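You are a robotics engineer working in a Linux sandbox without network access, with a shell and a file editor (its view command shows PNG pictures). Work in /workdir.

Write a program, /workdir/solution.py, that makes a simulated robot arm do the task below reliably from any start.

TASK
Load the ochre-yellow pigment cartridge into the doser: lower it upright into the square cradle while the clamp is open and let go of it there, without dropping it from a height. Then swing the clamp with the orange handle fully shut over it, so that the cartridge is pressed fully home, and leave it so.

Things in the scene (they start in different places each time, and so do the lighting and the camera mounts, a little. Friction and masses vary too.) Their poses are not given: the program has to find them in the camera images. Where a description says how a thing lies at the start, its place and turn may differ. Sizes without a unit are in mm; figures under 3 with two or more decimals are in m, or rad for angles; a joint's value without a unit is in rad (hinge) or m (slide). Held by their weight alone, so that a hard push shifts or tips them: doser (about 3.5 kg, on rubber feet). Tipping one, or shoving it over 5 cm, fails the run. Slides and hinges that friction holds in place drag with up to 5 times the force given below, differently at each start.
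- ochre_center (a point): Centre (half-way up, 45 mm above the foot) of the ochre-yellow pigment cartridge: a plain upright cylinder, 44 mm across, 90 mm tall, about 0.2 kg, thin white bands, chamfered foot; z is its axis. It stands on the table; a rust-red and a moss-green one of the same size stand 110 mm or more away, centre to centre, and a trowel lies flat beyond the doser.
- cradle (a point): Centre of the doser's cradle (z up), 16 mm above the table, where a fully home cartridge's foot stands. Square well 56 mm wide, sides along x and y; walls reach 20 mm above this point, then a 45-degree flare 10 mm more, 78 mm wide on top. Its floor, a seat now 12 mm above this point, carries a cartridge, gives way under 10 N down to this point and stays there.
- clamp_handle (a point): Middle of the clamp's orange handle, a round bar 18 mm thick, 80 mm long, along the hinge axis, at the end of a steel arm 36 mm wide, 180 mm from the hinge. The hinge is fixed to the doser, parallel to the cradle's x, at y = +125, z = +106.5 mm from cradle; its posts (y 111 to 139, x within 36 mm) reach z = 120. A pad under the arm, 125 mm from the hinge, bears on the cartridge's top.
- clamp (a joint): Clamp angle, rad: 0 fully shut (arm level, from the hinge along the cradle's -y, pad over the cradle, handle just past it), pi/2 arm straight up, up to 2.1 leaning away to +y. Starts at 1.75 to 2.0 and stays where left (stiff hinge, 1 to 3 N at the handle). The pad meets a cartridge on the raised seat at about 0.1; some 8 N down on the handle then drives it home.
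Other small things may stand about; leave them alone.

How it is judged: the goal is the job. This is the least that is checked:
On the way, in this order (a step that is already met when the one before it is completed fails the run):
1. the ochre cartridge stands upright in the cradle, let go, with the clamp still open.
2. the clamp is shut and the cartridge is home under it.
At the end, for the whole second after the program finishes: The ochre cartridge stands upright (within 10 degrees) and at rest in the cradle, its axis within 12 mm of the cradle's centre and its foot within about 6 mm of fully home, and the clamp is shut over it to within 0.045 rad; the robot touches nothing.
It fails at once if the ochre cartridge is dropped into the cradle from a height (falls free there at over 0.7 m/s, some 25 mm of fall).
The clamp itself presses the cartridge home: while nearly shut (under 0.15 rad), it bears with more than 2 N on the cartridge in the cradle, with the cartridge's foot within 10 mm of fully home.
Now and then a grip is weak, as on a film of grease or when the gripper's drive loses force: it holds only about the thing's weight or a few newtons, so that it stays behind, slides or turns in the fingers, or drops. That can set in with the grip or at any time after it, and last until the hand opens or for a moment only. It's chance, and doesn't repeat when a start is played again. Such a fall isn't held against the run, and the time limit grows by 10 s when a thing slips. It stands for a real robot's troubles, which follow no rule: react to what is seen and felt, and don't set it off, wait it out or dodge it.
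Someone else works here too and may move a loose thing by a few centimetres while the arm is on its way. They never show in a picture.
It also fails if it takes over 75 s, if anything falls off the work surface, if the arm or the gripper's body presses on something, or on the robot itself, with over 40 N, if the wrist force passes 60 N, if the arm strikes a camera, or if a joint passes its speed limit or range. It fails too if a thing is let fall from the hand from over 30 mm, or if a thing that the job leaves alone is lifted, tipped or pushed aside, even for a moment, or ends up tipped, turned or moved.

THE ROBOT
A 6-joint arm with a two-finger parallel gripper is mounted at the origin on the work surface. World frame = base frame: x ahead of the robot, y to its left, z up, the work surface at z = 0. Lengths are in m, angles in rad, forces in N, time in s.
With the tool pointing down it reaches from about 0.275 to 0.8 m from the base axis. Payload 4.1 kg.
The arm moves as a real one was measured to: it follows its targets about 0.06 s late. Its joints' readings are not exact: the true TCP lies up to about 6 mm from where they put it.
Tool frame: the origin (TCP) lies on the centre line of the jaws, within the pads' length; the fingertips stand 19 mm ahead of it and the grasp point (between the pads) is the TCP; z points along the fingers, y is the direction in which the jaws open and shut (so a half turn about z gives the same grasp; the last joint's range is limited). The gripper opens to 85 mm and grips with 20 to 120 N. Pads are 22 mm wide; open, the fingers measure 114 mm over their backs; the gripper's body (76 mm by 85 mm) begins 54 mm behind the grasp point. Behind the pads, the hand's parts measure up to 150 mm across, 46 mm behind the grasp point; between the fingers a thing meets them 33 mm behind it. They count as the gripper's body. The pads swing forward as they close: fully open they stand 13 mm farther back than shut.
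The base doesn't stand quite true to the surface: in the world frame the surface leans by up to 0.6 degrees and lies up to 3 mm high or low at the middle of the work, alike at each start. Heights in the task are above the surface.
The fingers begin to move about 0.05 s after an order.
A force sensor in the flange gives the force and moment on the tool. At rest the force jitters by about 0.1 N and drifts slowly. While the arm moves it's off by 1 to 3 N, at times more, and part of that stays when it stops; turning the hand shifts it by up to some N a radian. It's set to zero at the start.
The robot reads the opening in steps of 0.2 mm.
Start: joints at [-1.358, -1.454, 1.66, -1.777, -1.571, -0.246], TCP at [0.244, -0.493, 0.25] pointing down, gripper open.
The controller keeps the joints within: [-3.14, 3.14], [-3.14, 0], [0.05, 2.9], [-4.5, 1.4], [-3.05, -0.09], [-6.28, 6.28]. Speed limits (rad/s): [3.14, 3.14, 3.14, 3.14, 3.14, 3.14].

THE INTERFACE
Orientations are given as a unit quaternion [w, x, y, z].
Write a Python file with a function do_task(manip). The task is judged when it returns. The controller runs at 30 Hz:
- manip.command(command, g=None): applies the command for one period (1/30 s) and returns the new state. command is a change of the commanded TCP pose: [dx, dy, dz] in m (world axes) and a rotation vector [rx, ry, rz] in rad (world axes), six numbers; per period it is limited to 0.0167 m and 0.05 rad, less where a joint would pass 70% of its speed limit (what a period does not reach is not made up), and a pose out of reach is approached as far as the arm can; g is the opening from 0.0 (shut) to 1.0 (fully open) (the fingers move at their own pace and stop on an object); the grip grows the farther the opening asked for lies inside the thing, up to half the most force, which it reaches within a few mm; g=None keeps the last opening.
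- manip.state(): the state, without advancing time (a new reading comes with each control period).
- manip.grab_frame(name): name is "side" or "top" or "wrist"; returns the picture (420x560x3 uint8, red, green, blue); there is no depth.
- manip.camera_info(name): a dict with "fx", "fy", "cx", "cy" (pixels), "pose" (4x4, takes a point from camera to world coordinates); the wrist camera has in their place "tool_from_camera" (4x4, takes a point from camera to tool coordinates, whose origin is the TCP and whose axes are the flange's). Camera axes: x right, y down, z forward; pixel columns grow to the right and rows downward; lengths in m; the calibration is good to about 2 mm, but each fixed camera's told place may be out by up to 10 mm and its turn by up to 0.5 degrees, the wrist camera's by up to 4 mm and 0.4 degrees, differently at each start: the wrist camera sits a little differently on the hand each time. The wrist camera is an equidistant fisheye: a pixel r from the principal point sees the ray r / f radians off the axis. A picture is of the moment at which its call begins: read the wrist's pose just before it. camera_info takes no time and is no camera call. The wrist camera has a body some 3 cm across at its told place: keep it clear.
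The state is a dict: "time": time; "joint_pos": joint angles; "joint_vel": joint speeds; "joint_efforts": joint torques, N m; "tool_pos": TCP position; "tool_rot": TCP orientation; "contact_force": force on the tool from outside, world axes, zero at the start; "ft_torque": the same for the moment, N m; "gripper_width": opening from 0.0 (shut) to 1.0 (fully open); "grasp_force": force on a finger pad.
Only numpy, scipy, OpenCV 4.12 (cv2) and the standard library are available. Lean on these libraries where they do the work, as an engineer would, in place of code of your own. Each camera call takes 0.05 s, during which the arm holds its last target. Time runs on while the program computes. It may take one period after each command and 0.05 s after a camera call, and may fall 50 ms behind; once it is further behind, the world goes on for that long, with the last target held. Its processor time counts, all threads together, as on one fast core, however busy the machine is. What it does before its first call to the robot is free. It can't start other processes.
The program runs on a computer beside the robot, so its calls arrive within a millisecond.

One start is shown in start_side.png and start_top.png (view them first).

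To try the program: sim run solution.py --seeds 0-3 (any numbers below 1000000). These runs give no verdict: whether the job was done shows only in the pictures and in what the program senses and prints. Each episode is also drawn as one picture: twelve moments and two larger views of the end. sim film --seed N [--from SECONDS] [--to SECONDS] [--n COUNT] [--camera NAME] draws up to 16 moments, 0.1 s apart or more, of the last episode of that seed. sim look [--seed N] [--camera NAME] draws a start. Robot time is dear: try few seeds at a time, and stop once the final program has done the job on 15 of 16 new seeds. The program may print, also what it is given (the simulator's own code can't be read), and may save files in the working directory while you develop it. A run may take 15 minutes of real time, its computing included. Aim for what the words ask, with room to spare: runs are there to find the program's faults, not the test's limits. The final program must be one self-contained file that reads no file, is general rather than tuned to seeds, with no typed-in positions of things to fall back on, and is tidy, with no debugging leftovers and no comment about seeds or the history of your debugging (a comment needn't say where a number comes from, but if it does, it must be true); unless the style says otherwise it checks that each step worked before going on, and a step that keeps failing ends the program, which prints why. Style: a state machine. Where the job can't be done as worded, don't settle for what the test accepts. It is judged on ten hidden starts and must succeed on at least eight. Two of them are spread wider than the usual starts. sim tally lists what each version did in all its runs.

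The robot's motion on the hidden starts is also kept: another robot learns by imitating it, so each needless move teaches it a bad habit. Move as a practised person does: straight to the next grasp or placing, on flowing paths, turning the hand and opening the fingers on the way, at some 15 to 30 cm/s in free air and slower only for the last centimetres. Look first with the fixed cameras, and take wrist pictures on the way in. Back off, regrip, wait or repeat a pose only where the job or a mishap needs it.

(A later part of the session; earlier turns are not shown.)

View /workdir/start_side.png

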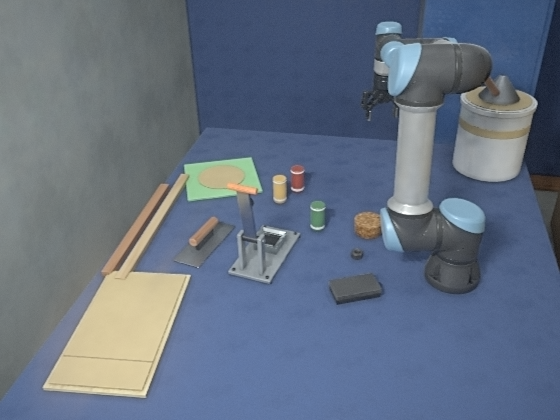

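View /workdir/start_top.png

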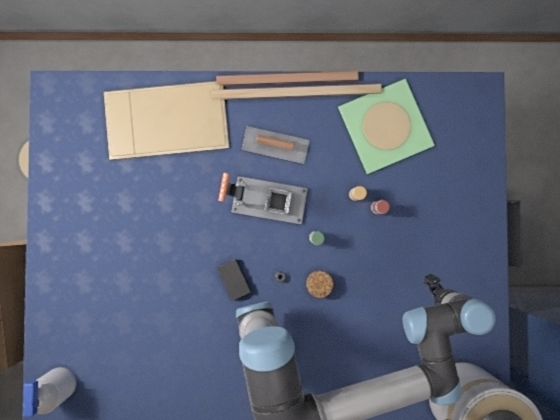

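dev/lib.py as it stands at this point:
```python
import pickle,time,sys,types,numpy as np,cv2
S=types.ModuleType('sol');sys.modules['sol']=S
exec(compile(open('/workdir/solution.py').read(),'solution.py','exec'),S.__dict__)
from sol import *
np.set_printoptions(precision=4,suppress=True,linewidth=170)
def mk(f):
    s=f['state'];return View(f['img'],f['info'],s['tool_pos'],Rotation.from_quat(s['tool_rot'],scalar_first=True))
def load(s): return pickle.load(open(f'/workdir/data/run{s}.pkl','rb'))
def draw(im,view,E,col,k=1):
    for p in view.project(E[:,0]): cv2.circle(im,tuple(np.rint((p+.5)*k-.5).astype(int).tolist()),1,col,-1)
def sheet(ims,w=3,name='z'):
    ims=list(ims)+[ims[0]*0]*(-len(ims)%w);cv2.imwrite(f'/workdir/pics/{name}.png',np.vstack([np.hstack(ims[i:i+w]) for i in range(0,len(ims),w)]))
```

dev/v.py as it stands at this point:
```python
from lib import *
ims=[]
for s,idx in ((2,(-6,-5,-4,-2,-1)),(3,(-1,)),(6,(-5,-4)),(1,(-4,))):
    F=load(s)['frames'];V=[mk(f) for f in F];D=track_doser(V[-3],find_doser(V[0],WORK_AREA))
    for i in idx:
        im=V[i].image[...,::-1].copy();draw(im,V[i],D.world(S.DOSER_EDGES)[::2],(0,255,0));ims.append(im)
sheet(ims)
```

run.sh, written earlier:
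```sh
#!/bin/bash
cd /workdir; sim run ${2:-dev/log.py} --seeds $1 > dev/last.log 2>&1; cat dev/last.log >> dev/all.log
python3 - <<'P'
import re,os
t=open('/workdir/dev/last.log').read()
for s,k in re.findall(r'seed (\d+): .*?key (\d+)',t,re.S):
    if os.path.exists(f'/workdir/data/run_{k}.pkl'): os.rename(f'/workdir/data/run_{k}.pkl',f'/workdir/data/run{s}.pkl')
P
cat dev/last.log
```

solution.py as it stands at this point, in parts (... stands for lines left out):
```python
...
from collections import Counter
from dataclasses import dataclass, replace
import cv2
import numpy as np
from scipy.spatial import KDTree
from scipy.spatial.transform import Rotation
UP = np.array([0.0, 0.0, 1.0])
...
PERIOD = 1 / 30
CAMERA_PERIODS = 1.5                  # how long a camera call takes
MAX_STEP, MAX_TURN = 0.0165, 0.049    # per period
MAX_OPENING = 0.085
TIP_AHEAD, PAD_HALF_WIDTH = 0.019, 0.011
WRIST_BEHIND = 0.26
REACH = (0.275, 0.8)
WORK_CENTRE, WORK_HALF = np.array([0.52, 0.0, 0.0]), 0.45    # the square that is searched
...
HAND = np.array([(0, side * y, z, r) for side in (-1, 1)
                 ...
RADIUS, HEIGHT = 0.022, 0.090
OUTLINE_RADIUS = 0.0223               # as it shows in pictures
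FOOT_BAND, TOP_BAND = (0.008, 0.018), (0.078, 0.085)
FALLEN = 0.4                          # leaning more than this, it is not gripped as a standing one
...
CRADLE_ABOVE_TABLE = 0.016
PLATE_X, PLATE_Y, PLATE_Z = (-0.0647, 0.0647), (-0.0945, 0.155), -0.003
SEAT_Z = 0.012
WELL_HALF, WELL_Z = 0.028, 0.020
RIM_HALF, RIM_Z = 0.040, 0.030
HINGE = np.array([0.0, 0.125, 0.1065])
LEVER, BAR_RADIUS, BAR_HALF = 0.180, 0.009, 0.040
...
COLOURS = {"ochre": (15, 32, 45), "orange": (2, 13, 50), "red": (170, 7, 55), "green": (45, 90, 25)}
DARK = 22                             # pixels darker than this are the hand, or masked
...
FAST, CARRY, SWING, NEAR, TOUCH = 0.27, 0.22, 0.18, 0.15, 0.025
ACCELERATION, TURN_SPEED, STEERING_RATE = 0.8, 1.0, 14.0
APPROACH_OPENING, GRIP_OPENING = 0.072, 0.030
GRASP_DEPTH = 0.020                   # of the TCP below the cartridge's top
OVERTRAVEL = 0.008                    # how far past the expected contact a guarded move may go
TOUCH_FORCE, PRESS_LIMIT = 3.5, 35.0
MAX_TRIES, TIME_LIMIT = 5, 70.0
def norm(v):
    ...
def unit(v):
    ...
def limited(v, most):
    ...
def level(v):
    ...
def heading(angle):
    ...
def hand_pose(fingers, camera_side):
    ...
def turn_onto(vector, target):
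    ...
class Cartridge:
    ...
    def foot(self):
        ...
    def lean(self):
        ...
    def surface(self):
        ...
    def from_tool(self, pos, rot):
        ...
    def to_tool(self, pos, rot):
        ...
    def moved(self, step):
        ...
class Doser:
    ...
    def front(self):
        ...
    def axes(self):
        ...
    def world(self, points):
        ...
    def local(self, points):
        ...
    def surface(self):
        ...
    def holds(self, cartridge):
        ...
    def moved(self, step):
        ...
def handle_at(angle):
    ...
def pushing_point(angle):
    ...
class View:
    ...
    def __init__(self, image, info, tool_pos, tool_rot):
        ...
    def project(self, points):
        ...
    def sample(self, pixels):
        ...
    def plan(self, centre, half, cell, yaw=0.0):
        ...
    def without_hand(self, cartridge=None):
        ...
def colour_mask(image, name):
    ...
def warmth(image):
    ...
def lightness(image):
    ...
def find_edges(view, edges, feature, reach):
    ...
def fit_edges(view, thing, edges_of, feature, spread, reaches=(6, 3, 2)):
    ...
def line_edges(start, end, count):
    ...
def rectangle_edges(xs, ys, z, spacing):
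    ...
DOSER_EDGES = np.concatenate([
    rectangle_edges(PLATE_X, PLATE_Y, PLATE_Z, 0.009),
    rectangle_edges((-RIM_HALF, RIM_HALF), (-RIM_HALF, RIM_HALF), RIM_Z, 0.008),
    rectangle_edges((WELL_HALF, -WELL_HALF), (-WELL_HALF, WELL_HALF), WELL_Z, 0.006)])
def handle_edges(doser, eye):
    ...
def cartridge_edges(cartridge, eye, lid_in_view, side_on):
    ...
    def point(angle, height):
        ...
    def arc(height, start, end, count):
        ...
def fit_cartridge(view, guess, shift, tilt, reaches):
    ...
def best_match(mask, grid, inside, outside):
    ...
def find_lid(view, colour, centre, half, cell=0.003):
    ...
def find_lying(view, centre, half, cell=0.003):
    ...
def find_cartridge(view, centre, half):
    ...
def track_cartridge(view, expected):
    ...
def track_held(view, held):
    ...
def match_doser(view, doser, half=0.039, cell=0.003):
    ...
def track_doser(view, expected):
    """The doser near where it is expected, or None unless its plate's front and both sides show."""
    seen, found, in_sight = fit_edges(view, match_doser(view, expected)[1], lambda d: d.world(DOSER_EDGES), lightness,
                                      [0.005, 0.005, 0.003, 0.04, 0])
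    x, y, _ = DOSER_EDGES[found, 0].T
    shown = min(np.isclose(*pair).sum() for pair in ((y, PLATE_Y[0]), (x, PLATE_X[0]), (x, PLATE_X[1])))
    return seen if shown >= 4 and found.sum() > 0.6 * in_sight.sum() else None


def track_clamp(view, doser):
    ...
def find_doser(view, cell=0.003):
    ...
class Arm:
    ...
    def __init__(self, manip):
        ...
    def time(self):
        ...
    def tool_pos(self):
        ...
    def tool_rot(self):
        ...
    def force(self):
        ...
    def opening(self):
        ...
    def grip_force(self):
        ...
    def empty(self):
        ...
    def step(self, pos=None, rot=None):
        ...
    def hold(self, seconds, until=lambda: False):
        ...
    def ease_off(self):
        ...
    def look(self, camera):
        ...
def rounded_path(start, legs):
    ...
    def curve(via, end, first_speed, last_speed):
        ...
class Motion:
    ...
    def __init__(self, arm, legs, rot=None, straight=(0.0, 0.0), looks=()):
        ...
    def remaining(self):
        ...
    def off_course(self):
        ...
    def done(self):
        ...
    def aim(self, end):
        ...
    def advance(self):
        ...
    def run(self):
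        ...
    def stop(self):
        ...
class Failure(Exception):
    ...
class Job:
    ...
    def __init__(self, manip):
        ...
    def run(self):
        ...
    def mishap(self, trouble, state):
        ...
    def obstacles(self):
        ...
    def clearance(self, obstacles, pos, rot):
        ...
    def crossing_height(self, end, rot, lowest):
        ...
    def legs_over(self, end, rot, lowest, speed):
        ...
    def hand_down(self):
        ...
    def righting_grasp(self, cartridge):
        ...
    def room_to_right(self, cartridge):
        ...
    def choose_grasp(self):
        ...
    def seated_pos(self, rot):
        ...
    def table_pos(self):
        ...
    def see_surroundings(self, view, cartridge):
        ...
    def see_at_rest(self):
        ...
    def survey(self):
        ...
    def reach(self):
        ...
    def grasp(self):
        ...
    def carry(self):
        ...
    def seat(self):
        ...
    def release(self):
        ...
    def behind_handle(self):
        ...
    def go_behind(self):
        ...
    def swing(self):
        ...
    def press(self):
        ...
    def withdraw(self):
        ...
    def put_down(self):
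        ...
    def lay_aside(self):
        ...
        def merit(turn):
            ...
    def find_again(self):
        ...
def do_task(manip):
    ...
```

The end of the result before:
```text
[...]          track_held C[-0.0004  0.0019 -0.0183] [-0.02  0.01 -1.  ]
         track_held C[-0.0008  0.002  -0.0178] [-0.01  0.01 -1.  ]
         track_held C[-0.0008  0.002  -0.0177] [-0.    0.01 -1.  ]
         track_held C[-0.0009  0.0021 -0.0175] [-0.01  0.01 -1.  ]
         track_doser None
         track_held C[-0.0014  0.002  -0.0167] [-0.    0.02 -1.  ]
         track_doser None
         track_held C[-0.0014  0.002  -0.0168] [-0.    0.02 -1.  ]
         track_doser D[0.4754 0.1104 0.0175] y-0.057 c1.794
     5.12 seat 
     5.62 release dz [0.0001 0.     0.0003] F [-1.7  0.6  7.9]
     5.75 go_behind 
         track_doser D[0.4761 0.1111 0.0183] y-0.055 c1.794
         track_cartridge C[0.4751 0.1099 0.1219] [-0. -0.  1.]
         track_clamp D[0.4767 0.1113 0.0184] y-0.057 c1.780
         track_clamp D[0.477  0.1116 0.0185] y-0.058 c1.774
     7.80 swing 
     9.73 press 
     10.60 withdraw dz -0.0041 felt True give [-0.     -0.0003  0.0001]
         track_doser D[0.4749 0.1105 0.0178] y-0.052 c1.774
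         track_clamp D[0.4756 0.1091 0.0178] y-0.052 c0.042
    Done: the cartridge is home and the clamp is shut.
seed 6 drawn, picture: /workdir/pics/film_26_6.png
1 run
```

```bash
cd /workdir/dev; cat > v.py <<'E'
from lib import *
F=load(2)['frames'];V=[mk(f) for f in F];ims=[]
held=Cartridge(np.array([0,.001,-.0195]),-UP);D=find_doser(V[0])
for v,f in zip(V[5:11],F[5:11]):
    held=track_held(v,held);c=held.from_tool(v.tool_pos,v.tool_rot);print(held,f['state']['grasp_force'],f['state']['gripper_width'])
    w=v.without_hand(c);d,found,sight=fit_edges(w,match_doser(w,D)[1],lambda d:d.world(DOSER_EDGES),lightness,[.005,.005,.003,.04,0]);print(d,found.sum(),sight.sum())
    im=v.image[...,::-1].copy();draw(im,v,cartridge_edges(c,v.eye,True,False),(0,0,255));draw(im,v,d.world(DOSER_EDGES[found]),(0,255,0));draw(im,v,d.world(DOSER_EDGES[~found&sight]),(255,0,255));ims.append(im)
sheet(ims)
E
python3 v.py
```

View /workdir/pics/z.png

```text
Cartridge(top=array([-0.    ,  0.0011, -0.0196]), axis=array([ 0.0063,  0.0016, -1.    ])) 61.12379416823387 0.5000702576112412
Doser(cradle=array([0.4801, 0.0677, 0.016 ]), yaw=np.float64(-0.247793800249205), clamp=np.float64(1.8871032676967157)) 0 0
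Cartridge(top=array([ 0.    ,  0.0011, -0.0197]), axis=array([ 0.0051,  0.0003, -1.    ])) 61.22299237176776 0.5000702576112412
Doser(cradle=array([0.4801, 0.0677, 0.016 ]), yaw=np.float64(-0.247793800249205), clamp=np.float64(1.8871032676967157)) 0 0
Cartridge(top=array([-0.0005,  0.0009, -0.0188]), axis=array([-0.0007, -0.0011, -1.    ])) 61.54608841985464 0.5000702576112412
Doser(cradle=array([0.4889, 0.0655, 0.016 ]), yaw=np.float64(-0.247793800249205), clamp=np.float64(1.8871032676967157)) 0 16
Cartridge(top=array([-0.0007,  0.001 , -0.0159]), axis=array([ 0.0416, -0.0057, -0.9991])) 63.968610651791096 0.49816159250585484
Doser(cradle=array([0.5143, 0.1007, 0.0166]), yaw=np.float64(-0.22938436969642326), clamp=np.float64(1.8871032676967157)) 16 16
Cartridge(top=array([-0.0015,  0.0007, -0.015 ]), axis=array([ 0.0453, -0.0084, -0.9989])) 64.04596153646708 0.49816159250585484
Doser(cradle=array([0.5136, 0.1016, 0.0149]), yaw=np.float64(-0.22658988274927475), clamp=np.float64(1.8871032676967157)) 25 25
Cartridge(top=array([-0.0013,  0.0007, -0.0152]), axis=array([ 0.0444, -0.0088, -0.999 ])) 64.0539113804698 0.49816159250585484
Doser(cradle=array([0.5143, 0.1017, 0.0144]), yaw=np.float64(-0.22995773689491564), clamp=np.float64(1.8871032676967157)) 61 69
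```

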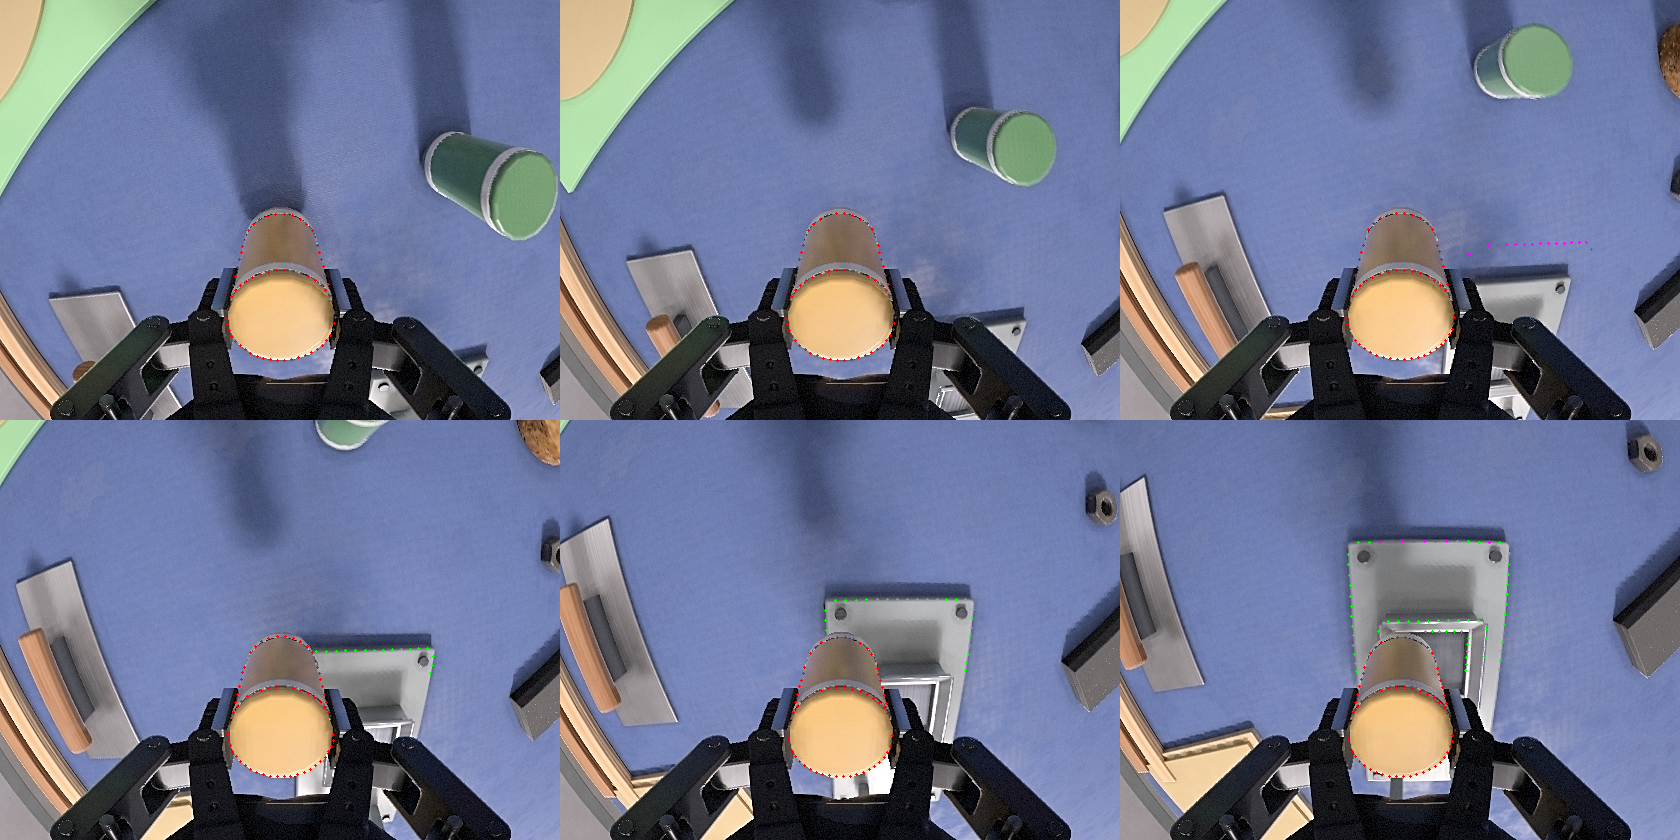

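```bash
cd /workdir; python3 - <<'E'
s=open('solution.py').read()
s=s.replace('''    shown = min(np.isclose(*pair).sum() for pair in ((y, PLATE_Y[0]), (x, PLATE_X[0]), (x, PLATE_X[1])))
    return seen if shown >= 4 and found.sum() > 0.6 * in_sight.sum() else None''','''    corner_shows = np.isclose(y, PLATE_Y[0]).sum() >= 4 and np.isclose(abs(x), PLATE_X[1]).sum() >= 4
    return seen if corner_shows and found.sum() > 0.6 * in_sight.sum() else None''').replace("unless its plate's front and both sides show","unless a front corner of its plate shows")
open('solution.py','w').write(s)
E
cat > dev/fault.py <<'E'
"""Development harness: injects a mishap, described in dev/fault.txt."""
exec(open('/workdir/dev/log.py').read())
MODE,*ARG=open('/workdir/dev/fault.txt').read().split();ARG=[float(a) for a in ARG]
class Faulty(Proxy):
    t0=None;over=False
    def command(s,c,g=None):
        st=s.m.state();t=st['time']
        if s.t0 is None and st['grasp_force']>40: s.t0=t
        if s.t0 is not None and g>.6: s.over=True
        on=s.t0 is not None and not s.over and MODE in('drop','topple') and ARG[0]<=t-s.t0<ARG[0]+ARG[1]
        if on:
            r=dict(Proxy.command(s,c,ARG[2]/85));r['grasp_force']=60.;r['gripper_width']=.5;return r
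        return Proxy.command(s,c,g)
if MODE=='topple':
    # lay the cartridge on its side with the arm itself, then let the program find it
    def carry0(self,orig=sol.Job.carry):
        sol.Job.carry=orig;arm=self.arm;R=sol.Rotation;UP=sol.UP
        arm_p=arm.pos+np.array([ARG[4],ARG[5],0])
        rot=R.from_rotvec(ARG[3]*UP)*R.from_rotvec(.75*np.cross(UP,-self.doser.front))*arm.rot
        sol.Motion(arm,[(arm.pos+.06*UP,.25,.03),(arm_p+.06*UP,.25,.02),(arm_p-.002*UP,.1,0)],rot,(.03,.02)).run()
        arm.wanted_opening=.08;arm.hold(.3)
        sol.Motion(arm,[(arm.pos+.08*UP,.25,0)],self.hand_down(),(.03,0)).run()
        return self.find_again
    carry0.__name__='topple';sol.Job.carry=carry0
if MODE=='offset':
    f0=sol.Job.seated_pos
    sol.Job.seated_pos=lambda self,rot:f0(self,rot)+[ARG[0],ARG[1],0]
def do_task(m): record(Faulty(m),sol.do_task)
E
echo "drop 0.0 3 45.5" > dev/fault.txt; dev/run.sh 8-8 dev/fault.py;  echo "drop 0.8 0.35 47" > dev/fault.txt; dev/run.sh 9-11 dev/fault.py | grep -v -e track_held -e track_doser
```

```text
seed 8: ran (13.48 s, 0.32 s of it while the program computed)
  peaks (forces smoothed over 0.04 s; joint_speed as a share of its limit): {'wrist_N': 23.35, 'joint_speed': 0.28}; upsets: ['ochre was moved 16 mm at 1.8 s']
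  printed:
    key 45391198
     0.00 survey 
         track_clamp D[0.5066 0.0079 0.016 ] y0.169 c1.789
     0.00 reach 
         track_cartridge C[ 0.5595 -0.1815  0.0925] [ 0.01 -0.    1.  ]
         track_cartridge C[ 0.5685 -0.1699  0.094 ] [0.01 0.02 1.  ]
         track_cartridge C[ 0.5689 -0.1702  0.093 ] [0.   0.02 1.  ]
         track_doser None
         track_cartridge C[ 0.5691 -0.1702  0.0923] [0.   0.03 1.  ]
         track_doser None
     2.70 grasp 
     2.97 carry 
         track_held C[ 0.0005 -0.0009 -0.0079] [-0.03 -0.   -1.  ]
         track_doser None
    3.4 s: the cartridge is slipping; next: put_down.
     3.42 put_down 
         track_held C[ 0.0019 -0.0005  0.0206] [-0.03 -0.01 -1.  ]
     3.42 find_again 
         find_cartridge C[ 0.5691 -0.1698  0.0925] [-0.    0.03  1.  ]
         find_cartridge C[ 0.5691 -0.1699  0.0928] [-0.    0.03  1.  ]
         track_doser None
     3.93 reach 
         track_cartridge C[ 0.5691 -0.1699  0.0928] [0.   0.03 1.  ]
         track_doser None
     4.58 grasp 
     4.85 carry 
         track_held C[-0.0002 -0.0011 -0.0179] [-0.01 -0.01 -1.  ]
         track_doser None
         track_held C[-0.0007 -0.0012 -0.0174] [-0.   -0.01 -1.  ]
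         track_doser None
         track_held C[-0.0003 -0.0012 -0.0137] [-0.01 -0.01 -1.  ]
         track_doser D[0.503  0.0183 0.0149] y0.192 c1.789
         track_held C[-0.0003 -0.0009 -0.0129] [-0.01 -0.01 -1.  ]
         track_doser D[0.5041 0.018  0.0143] y0.188 c1.789
     6.25 seat 
     6.65 release dz [-0.0001 -0.0001  0.0019] F [ 0.4 -2.8  5.6]
     6.78 go_behind 
         track_doser D[0.5041 0.0179 0.0149] y0.190 c1.789
         track_cartridge C[0.5033 0.0199 0.1174] [-0.  0.  1.]
         track_clamp D[0.5039 0.0181 0.0149] y0.189 c1.802
         track_clamp D[0.5035 0.0181 0.015 ] y0.187 c1.794
     8.77 swing 
     10.73 press 
     11.60 withdraw dz -0.0029 felt True give [ 0. -0.  0.]
         track_doser D[0.5039 0.0169 0.0139] y0.187 c1.794
         track_clamp D[0.5033 0.0149 0.014 ] y0.184 c-0.034
    Done: the cartridge is home and the clamp is shut.
seed 8 drawn, picture: /workdir/pics/film_27_8.png
1 run
seed 9: ran (11.29 s, 0.07 s of it while the program computed)
  peaks (forces smoothed over 0.04 s; joint_speed as a share of its limit): {'wrist_N': 15.1, 'joint_speed': 0.3}; upsets: ['ochre was moved 22 mm at 1.7 s']
  printed:
    key 43495056
     0.00 survey 
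         track_clamp D[ 0.4408 -0.018   0.016 ] y0.161 c1.947
     0.00 reach 
         track_cartridge C[ 0.4971 -0.1641  0.0913] [ 0. -0.  1.]
         track_cartridge C[ 0.4784 -0.1768  0.094 ] [ 0. -0.  1.]
         track_cartridge C[ 0.4782 -0.1776  0.0934] [ 0. -0.  1.]
         track_cartridge C[ 0.4783 -0.1771  0.0918] [ 0. -0.  1.]
     2.62 grasp 
     2.89 carry 
     4.16 seat 
     4.26 release dz [0.     0.0004 0.0182] F [ 0.3 -0.8 -5.5]
     4.46 go_behind 
         track_cartridge C[ 0.4345 -0.0218  0.1167] [0. 0. 1.]
         track_clamp D[ 0.427  -0.0187  0.0159] y0.185 c1.954
         track_clamp D[ 0.4272 -0.0186  0.016 ] y0.185 c1.947
     6.44 swing 
     8.54 press 
     9.41 withdraw dz -0.0027 felt True give [ 0.0003 -0.0015  0.0003]
         track_clamp D[ 0.4266 -0.0217  0.0149] y0.187 c0.041
    Done: the cartridge is home and the clamp is shut.
seed 10: ran (23.91 s, 0.91 s of it while the program computed)
  peaks (forces smoothed over 0.04 s; joint_speed as a share of its limit): {'wrist_N': 17.61, 'joint_speed': 0.46}
  printed:
    key 45916507
     0.00 survey 
         track_clamp D[ 0.4526 -0.0554  0.016 ] y-0.215 c1.814
     0.00 reach 
         track_cartridge C[ 0.6254 -0.2339  0.0903] [-0.   -0.01  1.  ]
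         track_cartridge C[ 0.6259 -0.2349  0.09  ] [0.   0.01 1.  ]
         track_cartridge C[ 0.626  -0.2351  0.0894] [0.   0.02 1.  ]
         track_cartridge C[ 0.6262 -0.2349  0.0887] [0.   0.02 1.  ]
     2.76 grasp 
     3.02 carry 
    4.5 s: the cartridge dropped out of the fingers; next: find_again.
     4.49 find_again 
         find_cartridge C[ 0.601  -0.0372  0.02  ] [ 0.04  1.   -0.01]
         find_cartridge C[ 0.6355 -0.0383  0.0207] [ 0.04  1.   -0.01]
         find_cartridge C[ 0.6642 -0.0373  0.0191] [0.03 1.   0.02]
         find_cartridge C[ 0.6511 -0.1344  0.063 ] [-0.03 -1.   -0.01]
         find_cartridge C[ 0.6543 -0.1353  0.0652] [ 0.   -1.    0.01]
         find_cartridge C[ 0.6529 -0.1355  0.0629] [ 0.01 -1.    0.02]
     6.06 reach 
         track_cartridge None
         track_cartridge None
         track_cartridge None
    9.9 s: the cartridge is not where it was seen; next: find_again.
     9.90 find_again 
         find_cartridge C[ 0.6825 -0.1281  0.0375] [-0.02 -0.95  0.32]
         find_cartridge C[ 0.6823 -0.1282  0.0373] [-0.02 -0.95  0.32]
     10.18 reach 
         track_cartridge None
         track_cartridge C[ 0.6841 -0.1343  0.0424] [ 0.   -0.96  0.29]
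         track_cartridge C[ 0.6852 -0.1354  0.0326] [ 0.02 -0.99  0.14]
         track_cartridge C[ 0.6856 -0.1349  0.031 ] [ 0.02 -0.99  0.14]
     12.38 grasp 
     12.64 carry 
     16.68 seat 
     17.01 release dz [ 0.     -0.      0.0039] F [ 0.2 -2.3  7.1]
     17.14 go_behind 
         track_cartridge C[ 0.4558 -0.0554  0.1132] [-0.    0.01  1.  ]
         track_clamp None
         track_clamp D[ 0.4582 -0.0575  0.0115] y-0.198 c1.852
     19.29 swing 
     21.29 press 
     22.02 withdraw dz -0.0010 felt True give [0. 0. 0.]
         track_clamp D[ 0.455  -0.0552  0.011 ] y-0.193 c0.037
    Done: the cartridge is home and the clamp is shut.
seed 11: ran (12.52 s, 1.17 s of it while the program computed)
  peaks (forces smoothed over 0.04 s; joint_speed as a share of its limit): {'wrist_N': 53.39, 'joint_speed': 0.39}
  printed:
    key 42683605
     0.00 survey 
         track_clamp D[ 0.4417 -0.0247  0.016 ] y-0.283 c1.894
     0.00 reach 
         track_cartridge None
         track_cartridge C[ 0.5962 -0.2482  0.0909] [0.02 0.01 1.  ]
         track_cartridge C[ 0.5963 -0.2487  0.0897] [0.02 0.02 1.  ]
         track_cartridge C[ 0.5962 -0.249   0.0892] [0.02 0.03 1.  ]
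     2.62 grasp 
     2.89 carry 
    4.4 s: the cartridge dropped out of the fingers; next: find_again.
     4.39 find_again 
         find_cartridge C[ 0.5351 -0.1657  0.0941] [ 0.02 -0.01  1.  ]
         find_cartridge C[ 0.5353 -0.1656  0.093 ] [ 0.03 -0.01  1.  ]
     4.93 reach 
         track_cartridge C[ 0.5354 -0.1656  0.0928] [ 0.03 -0.01  1.  ]
         track_cartridge C[ 0.5356 -0.1685  0.0949] [0.02 0.   1.  ]
         track_cartridge C[ 0.5353 -0.1675  0.092 ] [0.02 0.01 1.  ]
         track_cartridge C[ 0.5356 -0.1671  0.0905] [0.02 0.02 1.  ]
    6.6 s: the fingers met something on the way in; next: find_again.
     6.62 find_again 
         find_cartridge C[ 0.5355 -0.1665  0.0916] [0.02 0.02 1.  ]
         find_cartridge C[ 0.5355 -0.1663  0.0914] [0.02 0.02 1.  ]
     6.91 reach 
         track_cartridge C[ 0.5356 -0.1665  0.0914] [0.02 0.02 1.  ]
         track_cartridge C[ 0.5356 -0.1667  0.09  ] [0.02 0.02 1.  ]
    8.0 s: the fingers met something on the way in; next: find_again.
     8.02 find_again 
         find_cartridge C[ 0.5355 -0.1662  0.091 ] [0.02 0.02 1.  ]
         find_cartridge C[ 0.5356 -0.1663  0.0912] [0.02 0.02 1.  ]
     8.30 reach 
         track_cartridge C[ 0.5356 -0.1663  0.0911] [0.02 0.02 1.  ]
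         track_cartridge C[ 0.5357 -0.1668  0.0901] [0.02 0.02 1.  ]
    9.4 s: the fingers met something on the way in; next: find_again.
     9.36 find_again 
         find_cartridge C[ 0.5354 -0.1663  0.0912] [0.02 0.02 1.  ]
         find_cartridge C[ 0.5355 -0.1662  0.0911] [0.02 0.02 1.  ]
     9.66 reach 
         track_cartridge C[ 0.5356 -0.1666  0.0913] [0.02 0.02 1.  ]
         track_cartridge C[ 0.5356 -0.1669  0.0902] [0.02 0.02 1.  ]
    10.8 s: the fingers met something on the way in; next: find_again.
     10.75 find_again 
         find_cartridge C[ 0.5354 -0.1666  0.0919] [0.02 0.02 1.  ]
         find_cartridge C[ 0.5355 -0.1667  0.092 ] [0.02 0.02 1.  ]
    Gave up: 'reach' keeps failing: the fingers met something on the way in.
seed 9 drawn, picture: /workdir/pics/film_30_9.png
seed 10 drawn, picture: /workdir/pics/film_30_10.png
seed 11 drawn, picture: /workdir/pics/film_30_11.png
3 run
```

View /workdir/pics/film_30_10.png

```bash
cd /workdir/dev; python3 - <<'E'
from lib import *
F=load(10)['frames'];print([(i,round(f['state']['time'],1)) for i,f in enumerate(F)])
a=[f for f in F if 4.4<f['state']['time']<16.7]
G=load(11)['frames'];b=[f for f in G if 4.3<f['state']['time']<6.8]
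sheet([f['img'][...,::-1] for f in [a[i] for i in (0,2,3,5,7,8,9,12,14,16,18,len(a)-1)]+[b[0],b[3],b[5],b[6]]],4)
print(find_lid(mk(G[0]),'green',WORK_CENTRE+.09*UP,.45))
E
```

View /workdir/pics/z.png

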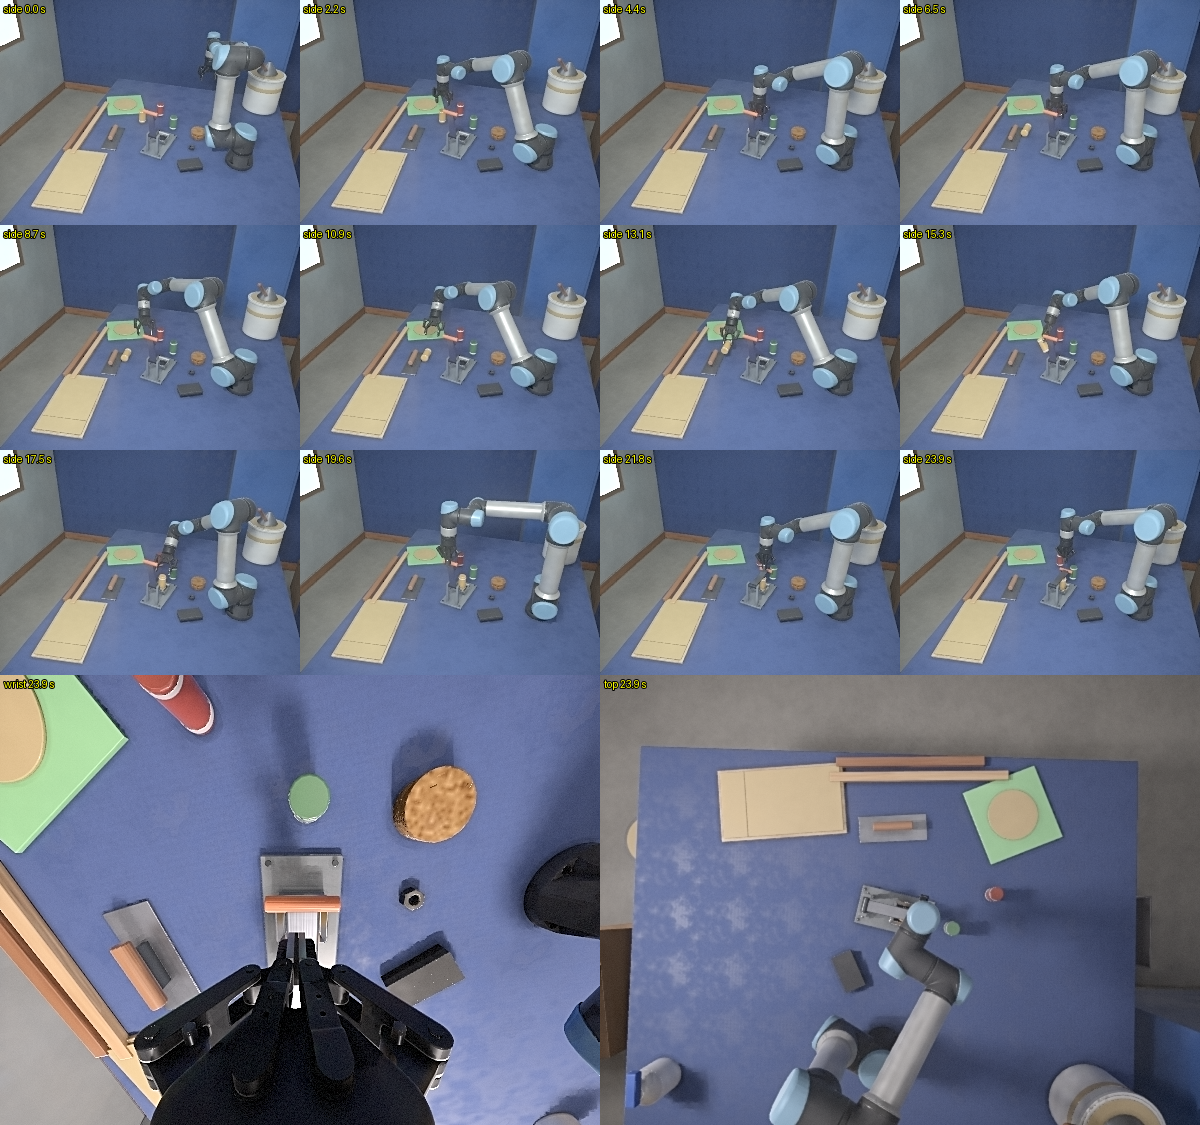

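```text
[(0, 0.0), (1, 1.7), (2, 2.0), (3, 2.2), (4, 2.4), (5, 3.3), (6, 3.6), (7, 3.9), (8, 4.2), (9, 4.8), (10, 5.0), (11, 5.3), (12, 5.5), (13, 5.8), (14, 6.1), (15, 8.3), (16, 9.3), (17, 9.7), (18, 9.9), (19, 10.2), (20, 10.4), (21, 10.8), (22, 11.2), (23, 11.7), (24, 12.9), (25, 13.2), (26, 13.7), (27, 15.1), (28, 16.2), (29, 16.5), (30, 17.8), (31, 18.6), (32, 18.7), (33, 22.6)]
[ 0.562 -0.153  0.09 ]
```

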